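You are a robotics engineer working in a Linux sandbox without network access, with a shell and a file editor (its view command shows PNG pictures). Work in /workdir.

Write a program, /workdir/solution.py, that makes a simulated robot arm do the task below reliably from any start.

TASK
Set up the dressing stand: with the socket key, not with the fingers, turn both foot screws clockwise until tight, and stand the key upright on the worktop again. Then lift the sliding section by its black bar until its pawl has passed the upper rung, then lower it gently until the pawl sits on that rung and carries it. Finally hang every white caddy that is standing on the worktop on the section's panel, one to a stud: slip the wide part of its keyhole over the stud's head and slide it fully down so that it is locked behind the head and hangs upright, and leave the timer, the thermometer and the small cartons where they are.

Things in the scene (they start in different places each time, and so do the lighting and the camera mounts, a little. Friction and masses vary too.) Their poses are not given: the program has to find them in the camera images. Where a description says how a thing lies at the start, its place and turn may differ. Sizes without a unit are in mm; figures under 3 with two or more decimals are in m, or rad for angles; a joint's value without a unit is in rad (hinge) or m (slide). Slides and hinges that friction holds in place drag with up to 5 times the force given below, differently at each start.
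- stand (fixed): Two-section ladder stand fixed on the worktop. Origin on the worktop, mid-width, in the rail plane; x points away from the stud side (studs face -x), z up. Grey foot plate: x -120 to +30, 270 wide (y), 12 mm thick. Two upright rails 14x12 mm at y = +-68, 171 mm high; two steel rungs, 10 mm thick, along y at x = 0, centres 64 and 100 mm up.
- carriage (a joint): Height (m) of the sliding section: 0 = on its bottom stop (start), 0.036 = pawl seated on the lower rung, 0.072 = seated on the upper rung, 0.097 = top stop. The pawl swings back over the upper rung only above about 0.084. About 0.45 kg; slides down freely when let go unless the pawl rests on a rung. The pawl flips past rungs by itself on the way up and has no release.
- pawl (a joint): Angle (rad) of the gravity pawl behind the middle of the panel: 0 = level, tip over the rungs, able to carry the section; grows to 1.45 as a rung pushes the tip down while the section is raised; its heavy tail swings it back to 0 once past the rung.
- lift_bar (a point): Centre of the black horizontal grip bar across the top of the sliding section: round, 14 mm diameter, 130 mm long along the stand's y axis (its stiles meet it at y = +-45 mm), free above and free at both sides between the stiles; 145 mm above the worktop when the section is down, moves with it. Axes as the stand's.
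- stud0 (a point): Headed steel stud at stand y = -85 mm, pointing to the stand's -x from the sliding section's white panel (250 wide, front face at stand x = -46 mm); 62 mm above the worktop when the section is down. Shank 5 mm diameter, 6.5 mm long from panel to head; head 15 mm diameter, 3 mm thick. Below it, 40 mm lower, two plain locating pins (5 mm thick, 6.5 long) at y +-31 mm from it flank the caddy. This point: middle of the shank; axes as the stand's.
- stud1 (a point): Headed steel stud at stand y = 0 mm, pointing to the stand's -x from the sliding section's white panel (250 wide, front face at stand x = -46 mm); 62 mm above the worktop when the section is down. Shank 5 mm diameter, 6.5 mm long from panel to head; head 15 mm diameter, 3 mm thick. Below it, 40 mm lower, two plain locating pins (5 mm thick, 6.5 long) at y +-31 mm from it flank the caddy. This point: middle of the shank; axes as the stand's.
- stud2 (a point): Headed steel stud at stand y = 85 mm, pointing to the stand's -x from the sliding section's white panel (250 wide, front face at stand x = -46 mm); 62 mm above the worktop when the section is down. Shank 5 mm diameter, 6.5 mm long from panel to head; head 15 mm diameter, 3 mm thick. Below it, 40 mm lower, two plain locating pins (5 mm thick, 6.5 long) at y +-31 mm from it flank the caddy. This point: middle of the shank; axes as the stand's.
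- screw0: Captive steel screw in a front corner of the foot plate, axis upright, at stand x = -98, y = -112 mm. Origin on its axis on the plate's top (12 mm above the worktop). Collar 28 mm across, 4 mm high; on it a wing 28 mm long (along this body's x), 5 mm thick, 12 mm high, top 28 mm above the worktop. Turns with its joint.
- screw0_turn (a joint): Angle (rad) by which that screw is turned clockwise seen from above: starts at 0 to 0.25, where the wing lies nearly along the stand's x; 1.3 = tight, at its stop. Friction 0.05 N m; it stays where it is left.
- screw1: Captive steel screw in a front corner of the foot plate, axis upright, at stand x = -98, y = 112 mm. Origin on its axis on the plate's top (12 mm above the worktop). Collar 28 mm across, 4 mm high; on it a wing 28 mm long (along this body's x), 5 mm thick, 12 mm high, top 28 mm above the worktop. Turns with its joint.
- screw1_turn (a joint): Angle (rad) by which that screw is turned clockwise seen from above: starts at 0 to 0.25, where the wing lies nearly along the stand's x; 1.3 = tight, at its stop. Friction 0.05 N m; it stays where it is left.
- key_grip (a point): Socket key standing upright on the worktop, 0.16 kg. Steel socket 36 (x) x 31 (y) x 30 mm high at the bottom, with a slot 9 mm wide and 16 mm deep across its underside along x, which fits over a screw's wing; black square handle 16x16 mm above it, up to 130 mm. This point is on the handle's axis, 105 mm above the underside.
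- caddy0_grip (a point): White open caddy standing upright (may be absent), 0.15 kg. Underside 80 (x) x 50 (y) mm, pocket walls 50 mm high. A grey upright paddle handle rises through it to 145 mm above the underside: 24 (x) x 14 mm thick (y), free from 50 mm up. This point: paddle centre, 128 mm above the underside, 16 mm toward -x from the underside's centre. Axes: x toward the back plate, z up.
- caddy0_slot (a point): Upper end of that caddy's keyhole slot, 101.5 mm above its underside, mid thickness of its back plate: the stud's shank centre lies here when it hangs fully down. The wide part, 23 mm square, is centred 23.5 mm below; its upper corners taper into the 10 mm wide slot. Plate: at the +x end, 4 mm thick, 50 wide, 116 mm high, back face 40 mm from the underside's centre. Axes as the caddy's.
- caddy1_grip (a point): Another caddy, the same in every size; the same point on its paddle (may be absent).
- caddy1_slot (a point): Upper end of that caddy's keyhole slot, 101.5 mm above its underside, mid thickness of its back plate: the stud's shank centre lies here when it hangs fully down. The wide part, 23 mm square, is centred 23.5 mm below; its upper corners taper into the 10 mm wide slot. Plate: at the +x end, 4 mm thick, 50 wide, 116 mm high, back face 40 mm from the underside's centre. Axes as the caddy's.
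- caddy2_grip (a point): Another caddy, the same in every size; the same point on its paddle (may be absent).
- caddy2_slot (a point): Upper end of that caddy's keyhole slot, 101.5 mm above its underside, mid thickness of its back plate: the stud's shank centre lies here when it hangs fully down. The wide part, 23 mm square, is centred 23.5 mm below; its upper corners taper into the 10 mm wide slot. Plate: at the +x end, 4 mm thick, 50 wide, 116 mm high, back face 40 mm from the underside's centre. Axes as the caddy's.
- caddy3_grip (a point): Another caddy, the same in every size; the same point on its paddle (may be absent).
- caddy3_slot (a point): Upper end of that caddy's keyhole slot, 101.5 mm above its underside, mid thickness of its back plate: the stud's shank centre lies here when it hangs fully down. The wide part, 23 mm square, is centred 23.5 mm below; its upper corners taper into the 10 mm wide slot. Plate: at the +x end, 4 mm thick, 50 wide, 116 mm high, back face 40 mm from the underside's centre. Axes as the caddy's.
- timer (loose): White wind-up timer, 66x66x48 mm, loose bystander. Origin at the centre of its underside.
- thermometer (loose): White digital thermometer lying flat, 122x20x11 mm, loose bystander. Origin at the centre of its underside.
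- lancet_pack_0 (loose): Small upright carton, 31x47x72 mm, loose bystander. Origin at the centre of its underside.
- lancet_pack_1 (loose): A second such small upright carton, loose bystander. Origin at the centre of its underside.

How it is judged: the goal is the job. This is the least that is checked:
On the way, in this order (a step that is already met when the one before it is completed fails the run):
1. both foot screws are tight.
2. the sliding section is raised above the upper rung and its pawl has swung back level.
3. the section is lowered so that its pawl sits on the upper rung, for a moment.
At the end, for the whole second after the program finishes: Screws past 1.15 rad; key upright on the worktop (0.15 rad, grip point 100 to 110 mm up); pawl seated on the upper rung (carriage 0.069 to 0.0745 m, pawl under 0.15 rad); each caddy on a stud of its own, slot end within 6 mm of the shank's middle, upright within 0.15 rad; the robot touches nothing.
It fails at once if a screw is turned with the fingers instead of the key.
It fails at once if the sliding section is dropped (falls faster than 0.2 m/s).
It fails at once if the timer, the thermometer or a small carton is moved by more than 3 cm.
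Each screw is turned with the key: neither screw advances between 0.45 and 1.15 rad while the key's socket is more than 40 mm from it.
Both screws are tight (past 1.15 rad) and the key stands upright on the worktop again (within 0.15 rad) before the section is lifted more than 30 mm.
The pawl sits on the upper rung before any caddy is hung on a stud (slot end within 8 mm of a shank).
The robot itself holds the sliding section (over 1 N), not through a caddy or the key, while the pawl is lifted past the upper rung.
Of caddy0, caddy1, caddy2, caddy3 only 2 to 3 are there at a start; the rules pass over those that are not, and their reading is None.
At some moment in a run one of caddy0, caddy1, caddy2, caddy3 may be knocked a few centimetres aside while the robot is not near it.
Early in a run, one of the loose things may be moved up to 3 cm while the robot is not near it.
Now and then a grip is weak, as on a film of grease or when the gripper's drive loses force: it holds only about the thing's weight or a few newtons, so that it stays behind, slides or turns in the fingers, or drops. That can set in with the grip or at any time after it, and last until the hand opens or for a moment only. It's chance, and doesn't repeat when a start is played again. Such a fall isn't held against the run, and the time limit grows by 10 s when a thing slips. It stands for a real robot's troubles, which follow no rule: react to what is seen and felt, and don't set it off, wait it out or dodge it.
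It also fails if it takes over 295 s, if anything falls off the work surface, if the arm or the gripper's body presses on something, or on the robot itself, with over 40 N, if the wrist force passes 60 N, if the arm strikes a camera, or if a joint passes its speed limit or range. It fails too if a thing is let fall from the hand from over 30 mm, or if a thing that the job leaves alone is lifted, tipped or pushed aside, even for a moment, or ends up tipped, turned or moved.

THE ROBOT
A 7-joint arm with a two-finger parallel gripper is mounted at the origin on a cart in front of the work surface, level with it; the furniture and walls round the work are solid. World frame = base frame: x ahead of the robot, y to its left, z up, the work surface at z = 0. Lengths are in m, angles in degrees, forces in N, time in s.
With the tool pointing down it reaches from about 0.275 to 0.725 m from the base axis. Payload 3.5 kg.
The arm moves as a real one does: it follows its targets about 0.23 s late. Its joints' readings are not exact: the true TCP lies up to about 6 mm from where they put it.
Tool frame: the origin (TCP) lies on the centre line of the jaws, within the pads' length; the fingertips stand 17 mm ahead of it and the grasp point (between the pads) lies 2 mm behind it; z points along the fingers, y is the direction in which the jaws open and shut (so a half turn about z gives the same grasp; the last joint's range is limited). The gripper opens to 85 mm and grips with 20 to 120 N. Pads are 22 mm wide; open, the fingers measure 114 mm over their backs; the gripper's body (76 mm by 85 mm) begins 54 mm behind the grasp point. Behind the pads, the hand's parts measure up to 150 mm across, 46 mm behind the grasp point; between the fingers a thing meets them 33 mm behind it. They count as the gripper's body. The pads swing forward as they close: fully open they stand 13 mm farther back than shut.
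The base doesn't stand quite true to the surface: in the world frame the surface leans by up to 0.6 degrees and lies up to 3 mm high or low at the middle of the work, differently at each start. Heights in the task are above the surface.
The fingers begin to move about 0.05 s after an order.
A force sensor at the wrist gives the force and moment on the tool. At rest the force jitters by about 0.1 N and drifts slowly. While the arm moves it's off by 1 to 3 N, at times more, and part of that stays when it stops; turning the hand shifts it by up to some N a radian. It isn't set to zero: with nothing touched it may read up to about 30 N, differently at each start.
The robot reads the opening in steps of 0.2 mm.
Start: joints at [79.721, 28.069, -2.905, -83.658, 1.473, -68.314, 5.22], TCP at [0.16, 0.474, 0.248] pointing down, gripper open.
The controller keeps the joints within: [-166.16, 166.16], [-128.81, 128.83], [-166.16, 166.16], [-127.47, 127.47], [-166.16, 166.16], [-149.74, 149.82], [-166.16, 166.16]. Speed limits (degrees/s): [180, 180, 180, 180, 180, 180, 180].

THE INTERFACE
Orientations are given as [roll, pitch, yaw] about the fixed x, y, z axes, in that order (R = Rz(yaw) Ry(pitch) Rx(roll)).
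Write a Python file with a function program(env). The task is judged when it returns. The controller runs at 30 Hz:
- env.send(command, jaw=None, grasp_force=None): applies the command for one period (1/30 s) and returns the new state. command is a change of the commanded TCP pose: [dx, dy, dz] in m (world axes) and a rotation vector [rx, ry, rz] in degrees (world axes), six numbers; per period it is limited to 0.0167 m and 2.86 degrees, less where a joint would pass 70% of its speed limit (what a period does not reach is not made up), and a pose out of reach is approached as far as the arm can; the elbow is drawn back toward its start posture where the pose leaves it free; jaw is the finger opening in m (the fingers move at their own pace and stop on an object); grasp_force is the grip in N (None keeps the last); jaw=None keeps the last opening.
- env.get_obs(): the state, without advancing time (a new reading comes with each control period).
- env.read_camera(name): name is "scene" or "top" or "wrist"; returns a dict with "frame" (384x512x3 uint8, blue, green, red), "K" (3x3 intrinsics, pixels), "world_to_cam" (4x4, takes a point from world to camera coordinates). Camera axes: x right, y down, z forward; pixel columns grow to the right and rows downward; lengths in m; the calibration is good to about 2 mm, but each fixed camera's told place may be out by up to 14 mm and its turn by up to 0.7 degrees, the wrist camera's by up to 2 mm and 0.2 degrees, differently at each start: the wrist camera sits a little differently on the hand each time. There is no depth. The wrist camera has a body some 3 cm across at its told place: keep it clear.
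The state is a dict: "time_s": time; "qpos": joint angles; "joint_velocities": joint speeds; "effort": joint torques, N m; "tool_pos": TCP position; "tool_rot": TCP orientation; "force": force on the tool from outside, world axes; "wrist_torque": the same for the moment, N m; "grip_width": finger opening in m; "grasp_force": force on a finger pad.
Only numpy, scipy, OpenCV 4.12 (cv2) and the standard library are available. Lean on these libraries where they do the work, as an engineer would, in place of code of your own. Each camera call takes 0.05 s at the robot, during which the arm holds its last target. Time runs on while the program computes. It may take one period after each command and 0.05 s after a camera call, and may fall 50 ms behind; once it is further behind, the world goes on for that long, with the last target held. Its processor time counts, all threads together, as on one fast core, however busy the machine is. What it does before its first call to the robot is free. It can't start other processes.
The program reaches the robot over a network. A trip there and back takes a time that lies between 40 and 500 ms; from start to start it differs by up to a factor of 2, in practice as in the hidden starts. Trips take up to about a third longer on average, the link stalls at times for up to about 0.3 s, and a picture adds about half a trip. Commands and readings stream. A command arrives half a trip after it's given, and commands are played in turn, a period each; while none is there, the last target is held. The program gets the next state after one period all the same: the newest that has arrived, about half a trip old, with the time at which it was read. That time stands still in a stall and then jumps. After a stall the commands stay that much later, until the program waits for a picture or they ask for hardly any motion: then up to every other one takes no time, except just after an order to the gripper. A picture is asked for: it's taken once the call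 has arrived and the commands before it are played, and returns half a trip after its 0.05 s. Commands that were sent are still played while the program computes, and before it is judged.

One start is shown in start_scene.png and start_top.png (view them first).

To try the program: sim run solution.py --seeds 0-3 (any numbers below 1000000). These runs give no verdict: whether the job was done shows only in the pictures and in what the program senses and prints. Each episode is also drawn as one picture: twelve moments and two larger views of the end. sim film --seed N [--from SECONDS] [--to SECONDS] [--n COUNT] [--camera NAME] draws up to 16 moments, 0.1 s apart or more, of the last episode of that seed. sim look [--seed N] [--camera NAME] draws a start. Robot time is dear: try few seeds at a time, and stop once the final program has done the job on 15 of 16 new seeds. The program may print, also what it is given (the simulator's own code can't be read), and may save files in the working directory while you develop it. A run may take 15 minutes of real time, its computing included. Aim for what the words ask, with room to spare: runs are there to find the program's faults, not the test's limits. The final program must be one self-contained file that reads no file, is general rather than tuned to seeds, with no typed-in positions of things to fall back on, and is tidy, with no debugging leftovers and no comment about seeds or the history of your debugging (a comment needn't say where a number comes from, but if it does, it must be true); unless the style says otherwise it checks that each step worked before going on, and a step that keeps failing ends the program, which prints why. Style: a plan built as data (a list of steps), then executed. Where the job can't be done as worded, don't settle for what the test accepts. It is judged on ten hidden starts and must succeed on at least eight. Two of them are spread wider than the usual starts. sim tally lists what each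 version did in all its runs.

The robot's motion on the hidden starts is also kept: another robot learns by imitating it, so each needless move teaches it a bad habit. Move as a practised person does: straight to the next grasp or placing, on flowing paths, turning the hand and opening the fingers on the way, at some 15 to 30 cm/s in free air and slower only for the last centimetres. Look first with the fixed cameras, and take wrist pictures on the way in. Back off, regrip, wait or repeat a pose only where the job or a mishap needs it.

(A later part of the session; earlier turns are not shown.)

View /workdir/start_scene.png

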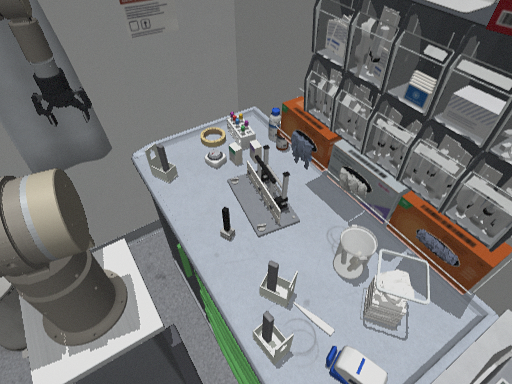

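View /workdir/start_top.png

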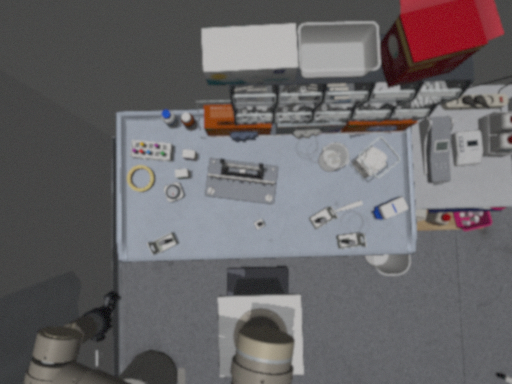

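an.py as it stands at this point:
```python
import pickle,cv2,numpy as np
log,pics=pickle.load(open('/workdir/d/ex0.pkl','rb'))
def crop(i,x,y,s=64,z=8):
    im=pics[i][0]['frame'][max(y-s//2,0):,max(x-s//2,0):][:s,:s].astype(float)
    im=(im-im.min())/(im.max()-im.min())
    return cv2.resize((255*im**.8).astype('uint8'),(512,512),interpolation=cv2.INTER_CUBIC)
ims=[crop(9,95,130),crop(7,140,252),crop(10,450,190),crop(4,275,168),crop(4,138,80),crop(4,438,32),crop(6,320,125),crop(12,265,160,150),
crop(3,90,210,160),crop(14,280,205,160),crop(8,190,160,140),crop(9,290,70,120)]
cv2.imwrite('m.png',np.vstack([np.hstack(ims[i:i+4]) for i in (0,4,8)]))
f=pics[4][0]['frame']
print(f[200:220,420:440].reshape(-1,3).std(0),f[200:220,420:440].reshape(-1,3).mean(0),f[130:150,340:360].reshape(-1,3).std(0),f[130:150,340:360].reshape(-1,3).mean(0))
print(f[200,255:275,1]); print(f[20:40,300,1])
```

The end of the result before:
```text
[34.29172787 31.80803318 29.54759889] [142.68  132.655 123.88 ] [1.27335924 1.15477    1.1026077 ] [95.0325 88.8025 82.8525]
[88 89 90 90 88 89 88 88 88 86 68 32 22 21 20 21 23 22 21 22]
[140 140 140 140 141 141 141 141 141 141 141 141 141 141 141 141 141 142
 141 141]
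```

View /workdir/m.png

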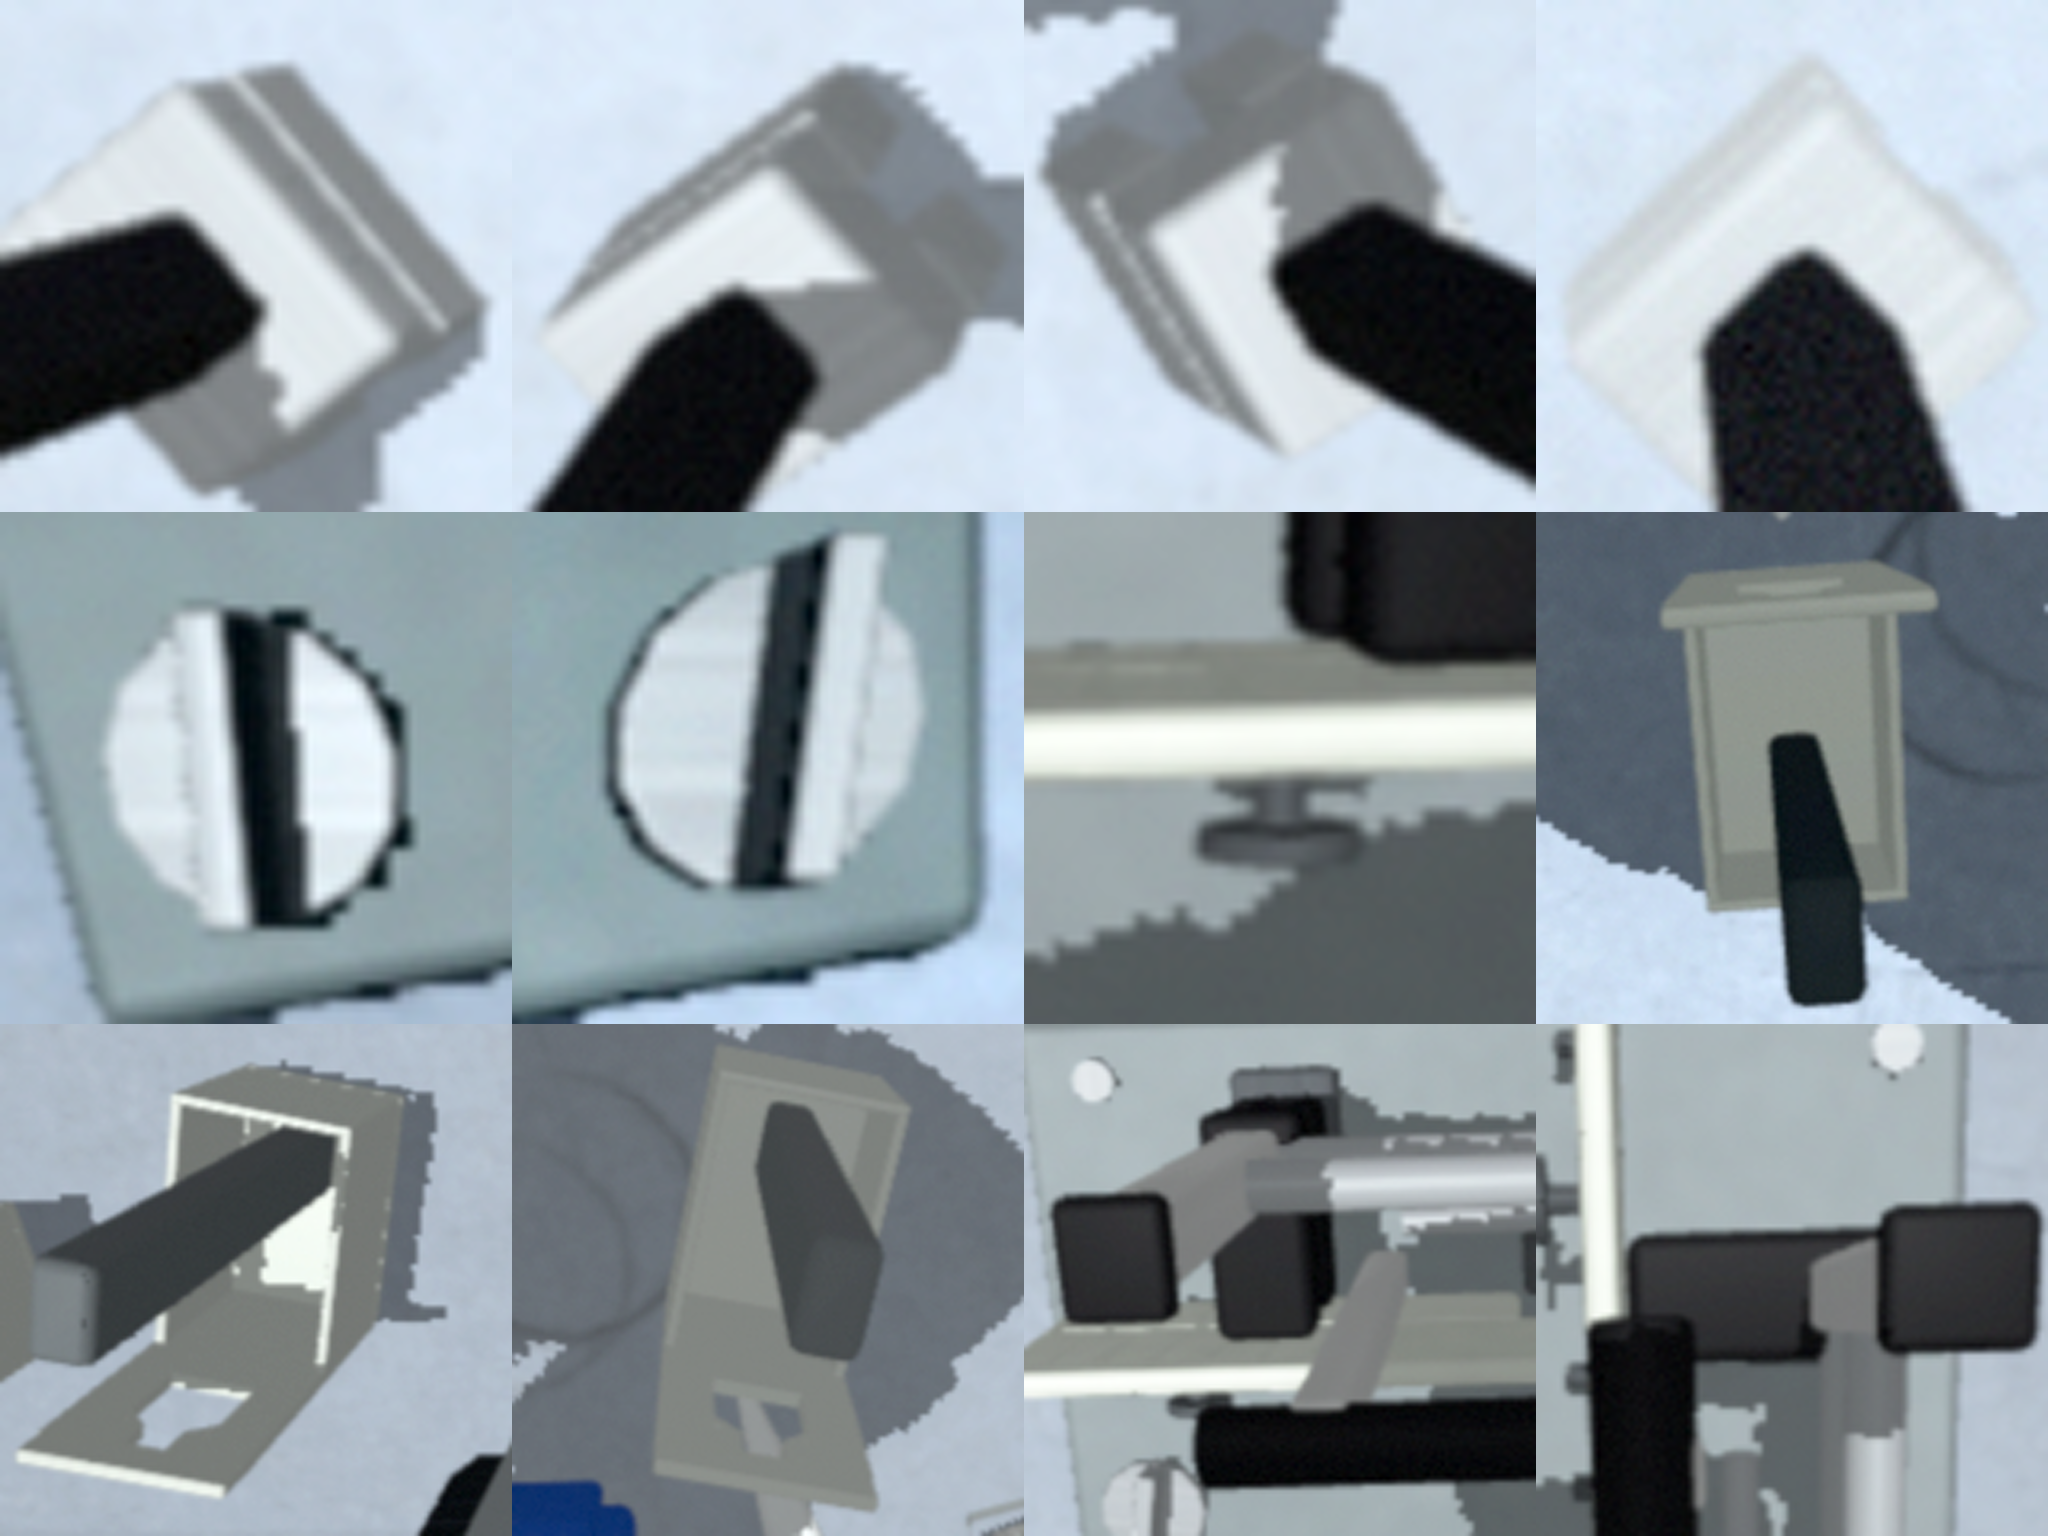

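```bash
cd /workdir; cat > p0_head.py <<'E'
"""Set up the dressing stand: tighten its screws, raise its section, hang the caddies.

Things are found by fitting edge models to the pictures: roughly with the fixed cameras, finely
with the wrist camera on the way in. The job is a list of steps (see make_plan); each step checks
its own result and is tried again if it failed. Lengths are in m and angles in rad, except in the
shape models, which are written in mm.
"""
import itertools

import cv2
import numpy as np
from scipy.ndimage import maximum_filter
from scipy.spatial.transform import Rotation

cv2.setNumThreads(1)
MM = 0.001
DEG = np.pi / 180
UP = np.array([0.0, 0.0, 1.0])


# ------------------------------------------------------------------------------------ geometry

def wrap(angle, period=2 * np.pi):
    return (angle + period / 2) % period - period / 2


def pose(position=(0, 0, 0), yaw=0.0):
    """An upright frame as a 4x4 matrix."""
    c, s = np.cos(yaw), np.sin(yaw)
    T = np.eye(4)
    T[:2, :2] = [[c, -s], [s, c]]
    T[:3, 3] = position
    return T


def yaw_of(T):
    return np.arctan2(T[1, 0], T[0, 0])


def apply(T, points):
    return np.asarray(points, float) @ T[:3, :3].T + T[:3, 3]


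def unit(v):
    return v / np.maximum(np.linalg.norm(v, axis=-1, keepdims=True), 1e-12)


def grid(reach, step):
    """Level offsets on a square grid, out to a radius."""
    line = np.arange(-round(reach / step), round(reach / step) + 1) * step
    points = np.array([(x, y, 0.0) for x in line for y in line])
    return points[np.linalg.norm(points, axis=1) <= reach + step / 2]

E
cat > p1_vision.py <<'E'

# -------------------------------------------------------------------------------- shape models

class Shape:
    """Sample points on the edges of a body made of boxes and cylinders (given in mm).

    An edge is a thin cylinder between two faces, so rounded edges give the right outline. Of a
    dark part only the outline is used, and it must be darker inside than outside.
    """

    def __init__(self, spacing):
        self.spacing = spacing
        self.rows = []
        self.solids = []

    def edge(self, a, b, face1, face2, radius=0.0, dark=False, outline=False, weight=1.0):
        a, b = np.array(a, float), np.array(b, float)
        count = max(1, round(np.linalg.norm(b - a) / self.spacing))
        for s in (np.arange(count) + 0.5) / count:
            self.rows.append([*(a + s * (b - a)) * MM, *unit(b - a), *face1, *face2,
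                              radius * MM, dark, dark or outline, weight])

    def solid(self, x, y, z):
        self.solids.append(np.sort([x, y, z], axis=1).T * MM)

    def box(self, x, y, z, radius=0.0, solid=True, axes=(0, 1, 2), **style):
        lo, hi = np.sort([x, y, z], axis=1).T + [[radius], [-radius]]
        eye = np.eye(3)
        for k in axes:
            i, j = (k + 1) % 3, (k + 2) % 3
            for si, sj in itertools.product((-1, 1), repeat=2):
                a = np.where(si * eye[i] + sj * eye[j] > 0, hi, lo)
                self.edge(a, a + eye[k] * (hi - lo), si * eye[i], sj * eye[j], radius, **style)
        if solid:
            inset = np.array([0.3, -0.3]) * radius
            self.solid(*(np.sort([x, y, z], axis=1) + inset))

    def cylinder(self, centre, axis, radius, length, **style):
        eye = np.eye(3)
        u, v, w = eye[(axis + 1) % 3], eye[(axis + 2) % 3], eye[axis]
        centre = np.array(centre, float)
        count = max(6, round(2 * np.pi * radius / self.spacing))
        for end, t in itertools.product((-1, 1), np.arange(count) * 2 * np.pi / count):
            out, along = np.cos(t) * u + np.sin(t) * v, np.cos(t) * v - np.sin(t) * u
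            p = centre + end * w * length / 2 + radius * out
            self.edge(p - 0.1 * along, p + 0.1 * along, end * w, out, **style)
        for su, sv in itertools.product((-1, 1), repeat=2):
            self.edge(centre - w * length / 2, centre + w * length / 2, su * u, sv * v, radius,
                      **{**style, "outline": True})
        half = 0.7 * radius * (u + v) + w * length / 2
        self.solid(*np.transpose([centre - half, centre + half]))

    def done(self):
        rows = np.array(self.rows)
        self.points, self.tangents, self.face1, self.face2 = np.split(rows[:, :12], 4, axis=1)
        self.radius, self.weight = rows[:, 12], rows[:, 15]
        self.dark, self.outline = rows[:, 13] > 0, rows[:, 14] > 0
        self.solids = np.array(self.solids)
        return self

    def seen_from(self, eye):
        """The edge points visible from a place in the body's frame.

        Returns points, directions across the edge (outward on outlines), darkness and weights.
        """
        ray = eye - self.points
        front1, front2 = (ray * self.face1).sum(1) > 0, (ray * self.face2).sum(1) > 0
        on_outline = front1 != front2
        keep = on_outline | (front1 & ~self.outline)
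        middle = unit(self.face1 + self.face2)[keep]
        across = unit(np.cross(self.tangents[keep], ray[keep]))
        across *= np.where((across * middle).sum(1) < 0, -1, 1)[:, None]
        bulge = np.where(on_outline[keep, None], across, middle)
        points = self.points[keep] + self.radius[keep, None] * bulge
        start = (points + 0.2 * MM * middle + 0.4 * MM * unit(ray[keep])).astype(np.float32)
        slope = 1 / (eye - start + 1e-9).astype(np.float32)
        near, far = np.float32(0), np.float32(1)
        for k in range(3):
            t = (self.solids[:, :, k, None].astype(np.float32) - start[:, k]) * slope[:, k]
            near = np.maximum(near, np.minimum(t[:, 0], t[:, 1]))
            far = np.minimum(far, np.maximum(t[:, 0], t[:, 1]))
        free = ~(near < far).any(0)
        return points[free], across[free], self.dark[keep][free], self.weight[keep][free]


G = dict(barx=-34, ptop=85, pback=-41, pbot=14, capx=10, capy=9, capz=171, caph=6, pr=1.5, plr=2,
         gx0=-40, gx1=12, gy0=57, gy1=80, gz=60, sy=14.5, hr=1.5, wall=2.5, padr=2, cr=1.5)


def stand_shape(spacing, height):
    """The stand with its sliding section raised by `height` mm."""
    s = Shape(spacing)
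    s.box((-120, 30), (-135, 135), (0, 12), radius=G['plr'], outline=True, weight=0.7)
    s.box((-46, G['pback']), (-125, 125), (G['pbot'] + height, G['ptop'] + height), radius=G['pr'])
    s.cylinder((G['barx'], 0, 145 + height), 1, 7, 130, dark=True)
    for side in (-1, 1):
        s.cylinder((-98, 112 * side, 14), 2, 14, 4, weight=1.5)
        s.solid((-7, 7), (62 * side, 74 * side), (12, 171))
        s.box((-G['capx'], G['capx']), (68 * side - G['capy'], 68 * side + G['capy']), (G['capz'] - G['caph'], G['capz']), radius=1.5, dark=True)
        s.solid((G['gx0'], G['gx1']), (G['gy0'] * side, G['gy1'] * side), (12 + height, G['gz'] + height))
    for y in (-85, 0, 85):
        s.cylinder((-54, y, 62 + height), 0, 7.5, 3, outline=True)
    return s.done()


def wing_shape(spacing):
    s = Shape(spacing)
    s.box((-14, 14), (-2.5, 2.5), (4, 16))
    return s.done()


def key_shape(spacing):
    s = Shape(spacing)
    s.box((-8, 8), (-8, 8), (30, 130), radius=G['hr'], dark=True)
    s.box((-18, 18), (-G['sy'], G['sy']), (16, 30))
    for side in (-1, 1):
        s.box((-18, 18), (4.5 * side, 15.5 * side), (0, 16), outline=True)
    return s.done()


def caddy_shape(spacing):
    s = Shape(spacing)
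    s.box((-28, -4), (-7, 7), (3, 145), radius=G['padr'], dark=True)
    s.box((36, 40), (-25, 25), (50, 116), radius=G['cr'], solid=False)
    s.box((-40, 40), (-25, 25), (0, 50), solid=False, outline=True)
    w = G['wall']
    for side in (-1, 1):
        s.solid((-40, 36), ((25 - w) * side, 25 * side), (0, 50))
        s.edge((-40, 25 * side, 50), (36, 25 * side, 50), UP, (0, side, 0))
        s.edge((-37, (25 - w) * side, 50), (36, (25 - w) * side, 50), UP, (0, -side, 0))
    s.edge((-40, -25, 50), (-40, 25, 50), UP, (-1, 0, 0))
    s.edge((-40 + w, -22, 50), (-40 + w, 22, 50), UP, (1, 0, 0))
    s.solid((-40, -40 + w), (-25, 25), (0, 50))
    s.solid((36.4, 39.6), (-24.6, 24.6), (0, 115.6))
    s.solid((-40, 40), (-25, 25), (0, 3))
    return s.done()


# -------------------------------------------------------------------------------------- vision

class View:
    """One picture, its camera, and the measures of how well a shape's edges lie on it."""

    def __init__(self, shot):
        self.K = np.array(shot["K"], float)
        self.camera = np.linalg.inv(shot["world_to_cam"])
        bgr = shot["frame"].astype(np.float32)
        self.grey = cv2.transform(bgr, np.float32([[1 / 3, 1 / 3, 1 / 3]]))
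        self.colour = cv2.transform(bgr, np.float32([[1 / 3, 1 / 3, 1 / 3], [0.5, 0, -0.5], [-0.25, 0.5, -0.25]]))
        self.colour[..., 1:] *= 200 / (self.grey[..., None] + 20)
        self.clear = np.ones(self.grey.shape, np.uint8)
        self.fields = {}

    def projection(self, T):
        return self.K @ (np.linalg.inv(self.camera) @ T)[:3]

    def pixels(self, points, T=np.eye(4)):
        P = self.projection(T)
        h = np.asarray(points) @ P[:, :3].T + P[:, 3]
        return h[:, :2] / np.maximum(h[:, 2:], 0.01)

    def hide(self, solids, T):
        """Leave out the parts of the picture covered by these boxes."""
        for box in solids:
            corners = self.pixels(list(itertools.product(*np.transpose(box))), T)
            cv2.fillConvexPoly(self.clear, cv2.convexHull(corners.round().astype(np.int32)), 0)

    def edges(self, shape, T):
        """Visible edge points: in the body, as pixels, their normals in the picture, darkness, weight."""
        points, across, dark, weight = shape.seen_from(apply(np.linalg.inv(T), self.camera[:3, 3]))
        uv = self.pixels(points, T)
        P = self.projection(T)
        normal = unit((across @ np.linalg.inv(P[:, :3]))[:, :2])
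        return points, uv, normal, dark, weight

    def usable(self, uv):
        rows, columns = self.clear.shape
        u, v = uv.round().astype(int).T
        inside = (u > 2) & (u < columns - 3) & (v > 2) & (v < rows - 3)
        return inside & (self.clear[v.clip(0, rows - 1), u.clip(0, columns - 1)] > 0)

    def field(self, blur):
        """Per pixel: edge direction (doubled angle) and direction toward the light, saturating."""
        if blur not in self.fields:
            if blur:
                self.fields[blur] = cv2.GaussianBlur(self.field(0), (0, 0), blur) * np.float32(np.hypot(1, blur))
            else:
                smooth = cv2.GaussianBlur(self.colour, (0, 0), 0.7)
                gx, gy = (cv2.split(cv2.Sobel(smooth, -1, *d, scale=1 / 8)) for d in ((1, 0), (0, 1)))
                gain = 100 / (smooth[..., 0] + 20)
                gx[0][:], gy[0][:] = gx[0] * gain, gy[0] * gain
                xx, yy, xy = (sum(p * q for p, q in zip(a, b)) for a, b in ((gx, gx), (gy, gy), (gx, gy)))
                power = xx + yy + 2.0 ** 2
                peak = np.sqrt(power / cv2.dilate(power, np.ones((3, 3)))) * self.clear
                strength = np.sqrt(gx[0] ** 2 + gy[0] ** 2 + 10.0 ** 2)
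                self.fields[0] = cv2.merge([(xx - yy) / power * peak, 2 * xy / power * peak,
                                            gx[0] / strength * peak, gy[0] / strength * peak])
        return self.fields[blur]

    def scores(self, shape, T, offsets, blur):
        """Mean edge support (about 0 to 1) of the shape at T shifted by each world offset."""
        points, _, normal, dark, weight = self.edges(shape, T)
        nx, ny = normal.T
        wanted = np.where(dark, [0 * nx, 0 * nx, nx, ny], [nx * nx - ny * ny, 2 * nx * ny, 0 * nx, 0 * nx])
        wanted = (wanted * weight / max(weight.sum(), 1)).T.astype(np.float32)
        P = self.projection(np.eye(4))
        base = (apply(T, points) @ P[:, :3].T + P[:, 3]).T.astype(np.float32)
        shift = (offsets @ P[:, :3].T).T.astype(np.float32)
        u, v, w = (shift[k][:, None] + base[k] for k in range(3))
        found = cv2.remap(self.field(blur), u / w, v / w, cv2.INTER_LINEAR)
        return found.reshape(len(offsets), -1) @ wanted.ravel()

    def search(self, shape, T, turns, offsets, blur):
        """The best of the poses near T, turned and shifted, and its score."""
        table = np.array([self.scores(shape, T @ pose(yaw=t), offsets, blur) for t in turns])
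        i, j = np.unravel_index(table.argmax(), table.shape)
        return pose(offsets[j]) @ T @ pose(yaw=turns[i]), table[i, j]

    def fit(self, shape, T, spread, expected=None, widths=(3.0, 2.0, 1.2, 0.8, 0.6, 0.6)):
        """Refine a pose by pulling the shape's edges onto the picture's.

        `spread` is how far the pose may stray from `expected`: shifts along and turns about the
        body's axes. Returns the pose and the share of the visible edges that was found.
        """
        expected = T if expected is None else expected
        steps = np.arange(-8, 8.1, 0.5, dtype=np.float32)
        stiffness = np.diag(1 / np.square(spread))
        support = 0.0
        for width in widths:
            points, uv, normal, dark, weight = self.edges(shape, T)
            ok = self.usable(uv)
            if ok.sum() < 8:
                return T, 0.0
            points, uv, normal, dark, weight = (a[ok] for a in (points, uv, normal, dark, weight))
            line = (uv[:, None] + steps[:, None] * normal[:, None]).astype(np.float32)
            side = (normal[:, None, ::-1] * [1, -1]).astype(np.float32)
            profile = sum(cv2.remap(self.colour, line + k * side, None, cv2.INTER_LINEAR,
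                                    borderMode=cv2.BORDER_REPLICATE) for k in (-1, 0, 1)) / 3
            rise = (profile[:, 3:] - profile[:, :-3]) / 1.5
            level = profile[:, 12:-12, 0].mean(1, keepdims=True)
            rise[..., 0] *= 100 / (level + 20)
            strength = np.where(dark[:, None], rise[..., 0].clip(0) / 2, np.linalg.norm(rise, axis=2))
            before, here, after = strength[:, :-2], strength[:, 1:-1], strength[:, 2:]
            place = steps[1:-4] + 0.75 + 0.25 * (after - before) / np.maximum(2 * here - before - after, 1e-3)
            quality = here ** 2 / (here ** 2 + 2.5 ** 2) * ((here >= before) & (here > after))
            merit = quality * np.exp(-0.5 * (place / (1.5 * width)) ** 2)
            pick = np.arange(len(uv)), merit.argmax(1)
            miss, trust = place[pick].clip(-8, 8), quality[pick] * weight
            support = (trust * (np.abs(miss) < 1.0)).sum() / weight.sum()
            P = self.projection(T)
            depth = points @ P[2, :3] + P[2, 3]
            pull = (normal @ P[:2, :3] - (normal * uv).sum(1)[:, None] * P[2, :3]) / depth[:, None]
            J = np.hstack([pull, np.cross(points, pull)])
            back = np.linalg.inv(T) @ expected
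            prior = np.r_[back[:3, 3], Rotation.from_matrix(back[:3, :3]).as_rotvec()]
            step = np.zeros(6)
            for _ in range(3):
                w = trust / (1 + ((miss - J @ step) / width) ** 2) ** 2
                step = np.linalg.solve((J.T * w) @ J + stiffness, (J.T * w) @ miss + stiffness @ prior)
            change = pose(step[:3])
            change[:3, :3] = Rotation.from_rotvec(step[3:]).as_matrix()
            T = T @ change
            self.last = (J, miss, w, points, uv, normal)
        return T, support

E
cat > dev.py <<'E'
import pickle,time
from scipy.spatial.transform import Rotation as Rot
exec(open('/workdir/p0_head.py').read()+open('/workdir/p1_vision.py').read())
np.set_printoptions(precision=2,suppress=True,linewidth=170)
def toolT(o):
    T=np.eye(4);T[:3,:3]=Rot.from_euler('xyz',o['tool_rot'],degrees=True).as_matrix();T[:3,3]=o['tool_pos'];return T
def draw(view,frame,items,z=2,gamma=.7):
    im=cv2.resize((255*(frame/255.)**gamma).astype('uint8'),None,fx=z,fy=z,interpolation=cv2.INTER_CUBIC)
    for shape,T in items:
        p,uv,n,d,w=view.edges(shape,T); ok=view.usable(uv)
        for (u,v),dd in zip(uv[ok],d[ok]):
            cv2.circle(im,(int(((u+.5)*z-.5)*16),int(((v+.5)*z-.5)*16)),14,(0,255,0) if dd else (0,0,255),-1,cv2.LINE_AA,4)
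    return im
def tile(ims,n,name='/workdir/m.png'):
    ims=list(ims)
    while len(ims)%n: ims.append(ims[0]*0)
    cv2.imwrite(name,np.vstack([np.hstack(ims[i:i+n]) for i in range(0,len(ims),n)]))
def show(T): return np.r_[T[:3,3]*1000,Rot.from_matrix(T[:3,:3]).as_euler('xyz',degrees=True)]
E
cat > an.py <<'E'
from dev import *
log,pics=pickle.load(open('/workdir/d/ex0.pkl','rb'))
S=stand_shape(4,0); Sc=stand_shape(12,0)
ims=[]
for i in (3,4,5,6,7,8,9,10,11):
    c,o=pics[i]; t=time.time(); v=View(c); v.clear[270:]=0; v.field(3); t1=time.time()
    T,s=v.search(Sc,pose((.665,.11,0),9*DEG),np.arange(-6,7,2)*DEG,grid(.03,.004),3);t2=time.time()
    T,q=v.fit(S,T,[.02,.02,.005,.01,.01,.1])
    print(i,show(T),s,q,np.array([t1-t,t2-t1,time.time()-t2])*1000)
    if i in (6,8,9,10): ims.append(draw(v,c['frame'],[(S,T)]))
tile(ims,2)
E
python3 an.py
```

View /workdir/m.png

```text
3 [660.67 105.27   5.21   0.63   0.12   9.53] 0.31551608 0.802772522436907 [36.95 13.48 15.38]
4 [660.38 105.45   5.49   0.18  -0.01   9.56] 0.25309503 0.7800084056295372 [21.44 12.7  13.29]
5 [658.84 105.74   5.46   0.7   -0.54  10.41] 0.61283296 0.3988321243348535 [19.75 11.52 22.31]
6 [659.09 105.97   2.26   0.92  -1.04   9.55] 0.439586 0.5831058376669689 [18.38 11.61 17.79]
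7 [659.75 103.33   1.16   0.25   0.73   9.34] 0.59719265 0.5468075327948411 [19.61 12.43 20.7 ]
8 [659.85 105.08   6.81   0.05  -1.18   9.01] 0.61872613 0.5132869991576344 [17.92 11.19 24.23]
9 [658.69 106.36   1.29   0.24  -0.62   9.52] 0.4954247 0.5147542511995306 [19.41 12.7  21.17]
10 [659.81 104.9    7.48   0.71  -1.51   9.63] 0.47387373 0.7146618851310503 [20.91 13.19 20.95]
11 [658.7  105.77   5.34   0.7   -0.52  10.41] 0.61690915 0.3941218515970556 [19.78 12.72 24.66]
```

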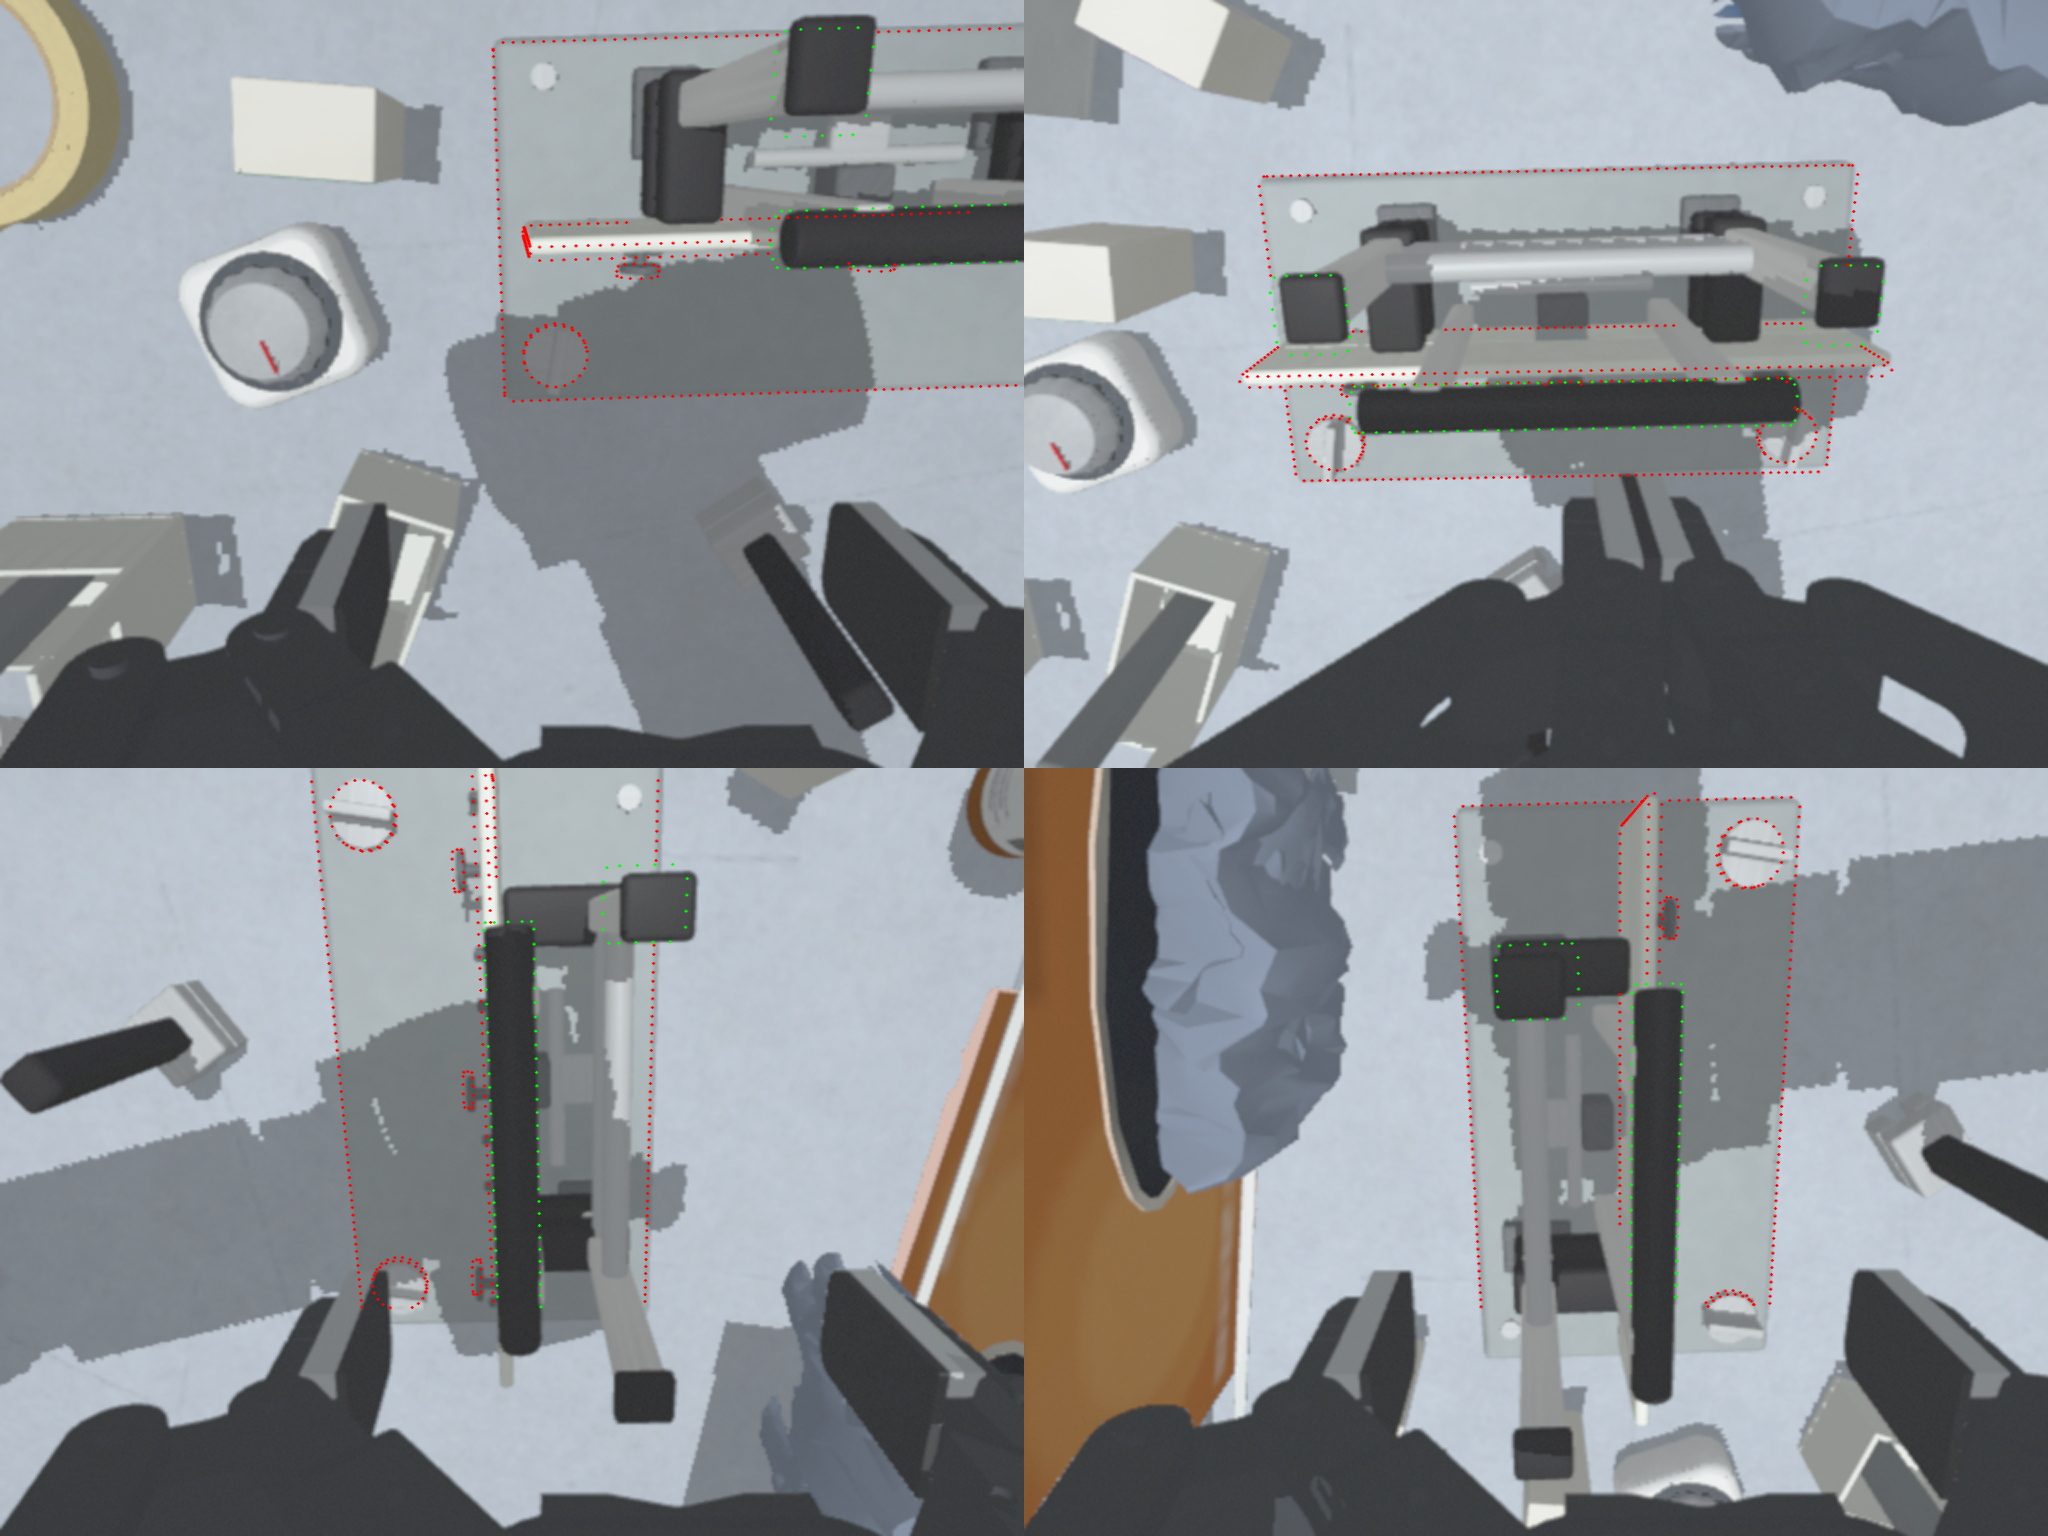

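```bash
cd /workdir; cat > cal.py <<'E'
from dev import *
import sys
log,pics=pickle.load(open('/workdir/d/ex0.pkl','rb'))
G.update(capx=8.5,capy=8,capz=175,caph=4,ptop=80,barx=-36)
V=[View(pics[i][0]) for i in (3,4,5,6,7,8,9,10)]
for v in V: v.clear[250:]=0
T0=pose((.6603,.1053,.005),9.55*DEG)
Ts=[T0]*len(V)
def cost(keep=False):
    S=stand_shape(4,0);tot=0
    for k,v in enumerate(V):
        T,q=v.fit(S,Ts[k],[.01,.01,.005,.004,.004,.1],expected=T0,widths=(2,1.2,.8,.6) )
        J,miss,w,*_=v.last
        tot+=w.sum()/len(w)
        if keep: Ts[k]=T; print(show(T),q)
    return tot/len(V)
for step in (1.5,1,.5,.25):
    for k in ['barx','capz','capx','capy','caph','ptop','pback','pbot','pr','plr']:
        g=G[k];best=[]
        for d in (-2,-1,0,1,2):
            G[k]=g+d*step
            if G[k]<0 and g>=0: continue
            best.append((cost(),G[k]))
        G[k]=max(best)[1]
    print(G,cost(True))
S=stand_shape(4,0)
tile([draw(V[k],pics[i][0]['frame'],[(S,Ts[k])]) for k,i in ((3,6),(5,8),(6,9),(7,10))],2)
E
python3 cal.py
```

View /workdir/m.png

```text
[660.7  105.32   4.88   0.15   0.09   9.47] 0.757583651787853
[660.25 105.76   5.44  -0.03  -0.03   9.63] 0.7722826807253896
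[660.76 105.35   5.91   0.52  -0.49   9.56] 0.8451348474852048
[660.39 105.93   5.9    0.52  -0.59   9.49] 0.7435816775820867
[660.98 104.57   7.78   0.23  -0.64   9.64] 0.737638575169537
[660.54 105.34   6.25   0.44  -0.71   9.56] 0.7782188304440965
[660.1  105.57   6.1    0.21  -0.25   9.48] 0.8749262992384298
[659.67 104.7    5.68   0.26  -0.75   9.52] 0.8151013420732262
{'barx': -36.0, 'ptop': 78.5, 'pback': -41.0, 'pbot': 12.5, 'capx': 8.5, 'capy': 8.0, 'capz': 172.0, 'caph': 4.0, 'pr': 0.0, 'plr': 2.0, 'gx0': -40, 'gx1': 12, 'gy0': 57, 'gy1': 80, 'gz': 60, 'sy': 14.5, 'hr': 1.5, 'wall': 2.5, 'padr': 2, 'cr': 1.5} 0.4773813032251106
[660.79 105.26   5.13   0.18   0.13   9.43] 0.859233739923955
[660.24 105.78   5.41  -0.04  -0.03   9.63] 0.7952326128326423
[660.76 105.45   6.01   0.42  -0.5    9.57] 0.852022658611888
[660.38 105.98   5.96   0.15  -0.57   9.52] 0.7816472889403934
[660.88 104.55   7.57   0.24  -0.6    9.62] 0.7379347409472978
[660.67 105.33   6.2    0.44  -0.75   9.55] 0.8049811014053081
[660.1  105.63   6.04   0.22  -0.25   9.51] 0.8739249629618077
[659.65 104.77   5.72   0.12  -0.73   9.56] 0.8755247658597551
{'barx': -36.0, 'ptop': 79.5, 'pback': -41.0, 'pbot': 10.5, 'capx': 6.5, 'capy': 8.0, 'capz': 171.0, 'caph': 3.0, 'pr': 0.0, 'plr': 2.0, 'gx0': -40, 'gx1': 12, 'gy0': 57, 'gy1': 80, 'gz': 60, 'sy': 14.5, 'hr': 1.5, 'wall': 2.5, 'padr': 2, 'cr': 1.5} 0.5023594699196089
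[660.81 105.25   5.24   0.18   0.15   9.41] 0.8656609028733837
[660.24 105.78   5.44  -0.04  -0.03   9.63] 0.7870152918202383
[660.72 105.49   5.87   0.38  -0.31   9.55] 0.8577880470875481
[660.39 106.05   5.7    0.14  -0.41   9.55] 0.7605604927239175
[660.9  104.5    7.28   0.23  -0.41   9.59] 0.7476575438728348
[660.63 105.42   5.86   0.41  -0.59   9.57] 0.7926220876799825
[660.07 105.59   5.98   0.2   -0.08   9.51] 0.8726266066807179
[659.68 104.73   5.46   0.12  -0.58   9.51] 0.8750879178313097
{'barx': -36.5, 'ptop': 80.5, 'pback': -41.0, 'pbot': 11.0, 'capx': 5.5, 'capy': 8.0, 'capz': 170.0, 'caph': 3.0, 'pr': 0.0, 'plr': 2.0, 'gx0': -40, 'gx1': 12, 'gy0': 57, 'gy1': 80, 'gz': 60, 'sy': 14.5, 'hr': 1.5, 'wall': 2.5, 'padr': 2, 'cr': 1.5} 0.516250638838943
[660.8  105.22   5.28   0.18   0.16   9.41] 0.8659977160255887
[660.24 105.78   5.63  -0.04  -0.03   9.64] 0.7819574325857265
[660.7  105.47   5.97   0.39  -0.3    9.57] 0.8458589833127599
[660.37 106.1    5.82   0.14  -0.41   9.59] 0.752656750871391
[660.88 104.44   7.38   0.23  -0.4    9.58] 0.7398837754753099
[660.55 105.41   5.84   0.44  -0.58   9.57] 0.793461806481885
[660.07 105.6    6.12   0.2   -0.08   9.53] 0.8883002923189781
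[659.66 104.73   5.57   0.11  -0.56   9.46] 0.8701572589781646
{'barx': -36.5, 'ptop': 80.75, 'pback': -40.75, 'pbot': 11.0, 'capx': 5.0, 'capy': 8.0, 'capz': 170.25, 'caph': 3.5, 'pr': 0.0, 'plr': 2.25, 'gx0': -40, 'gx1': 12, 'gy0': 57, 'gy1': 80, 'gz': 60, 'sy': 14.5, 'hr': 1.5, 'wall': 2.5, 'padr': 2, 'cr': 1.5} 0.5192290204563214
```

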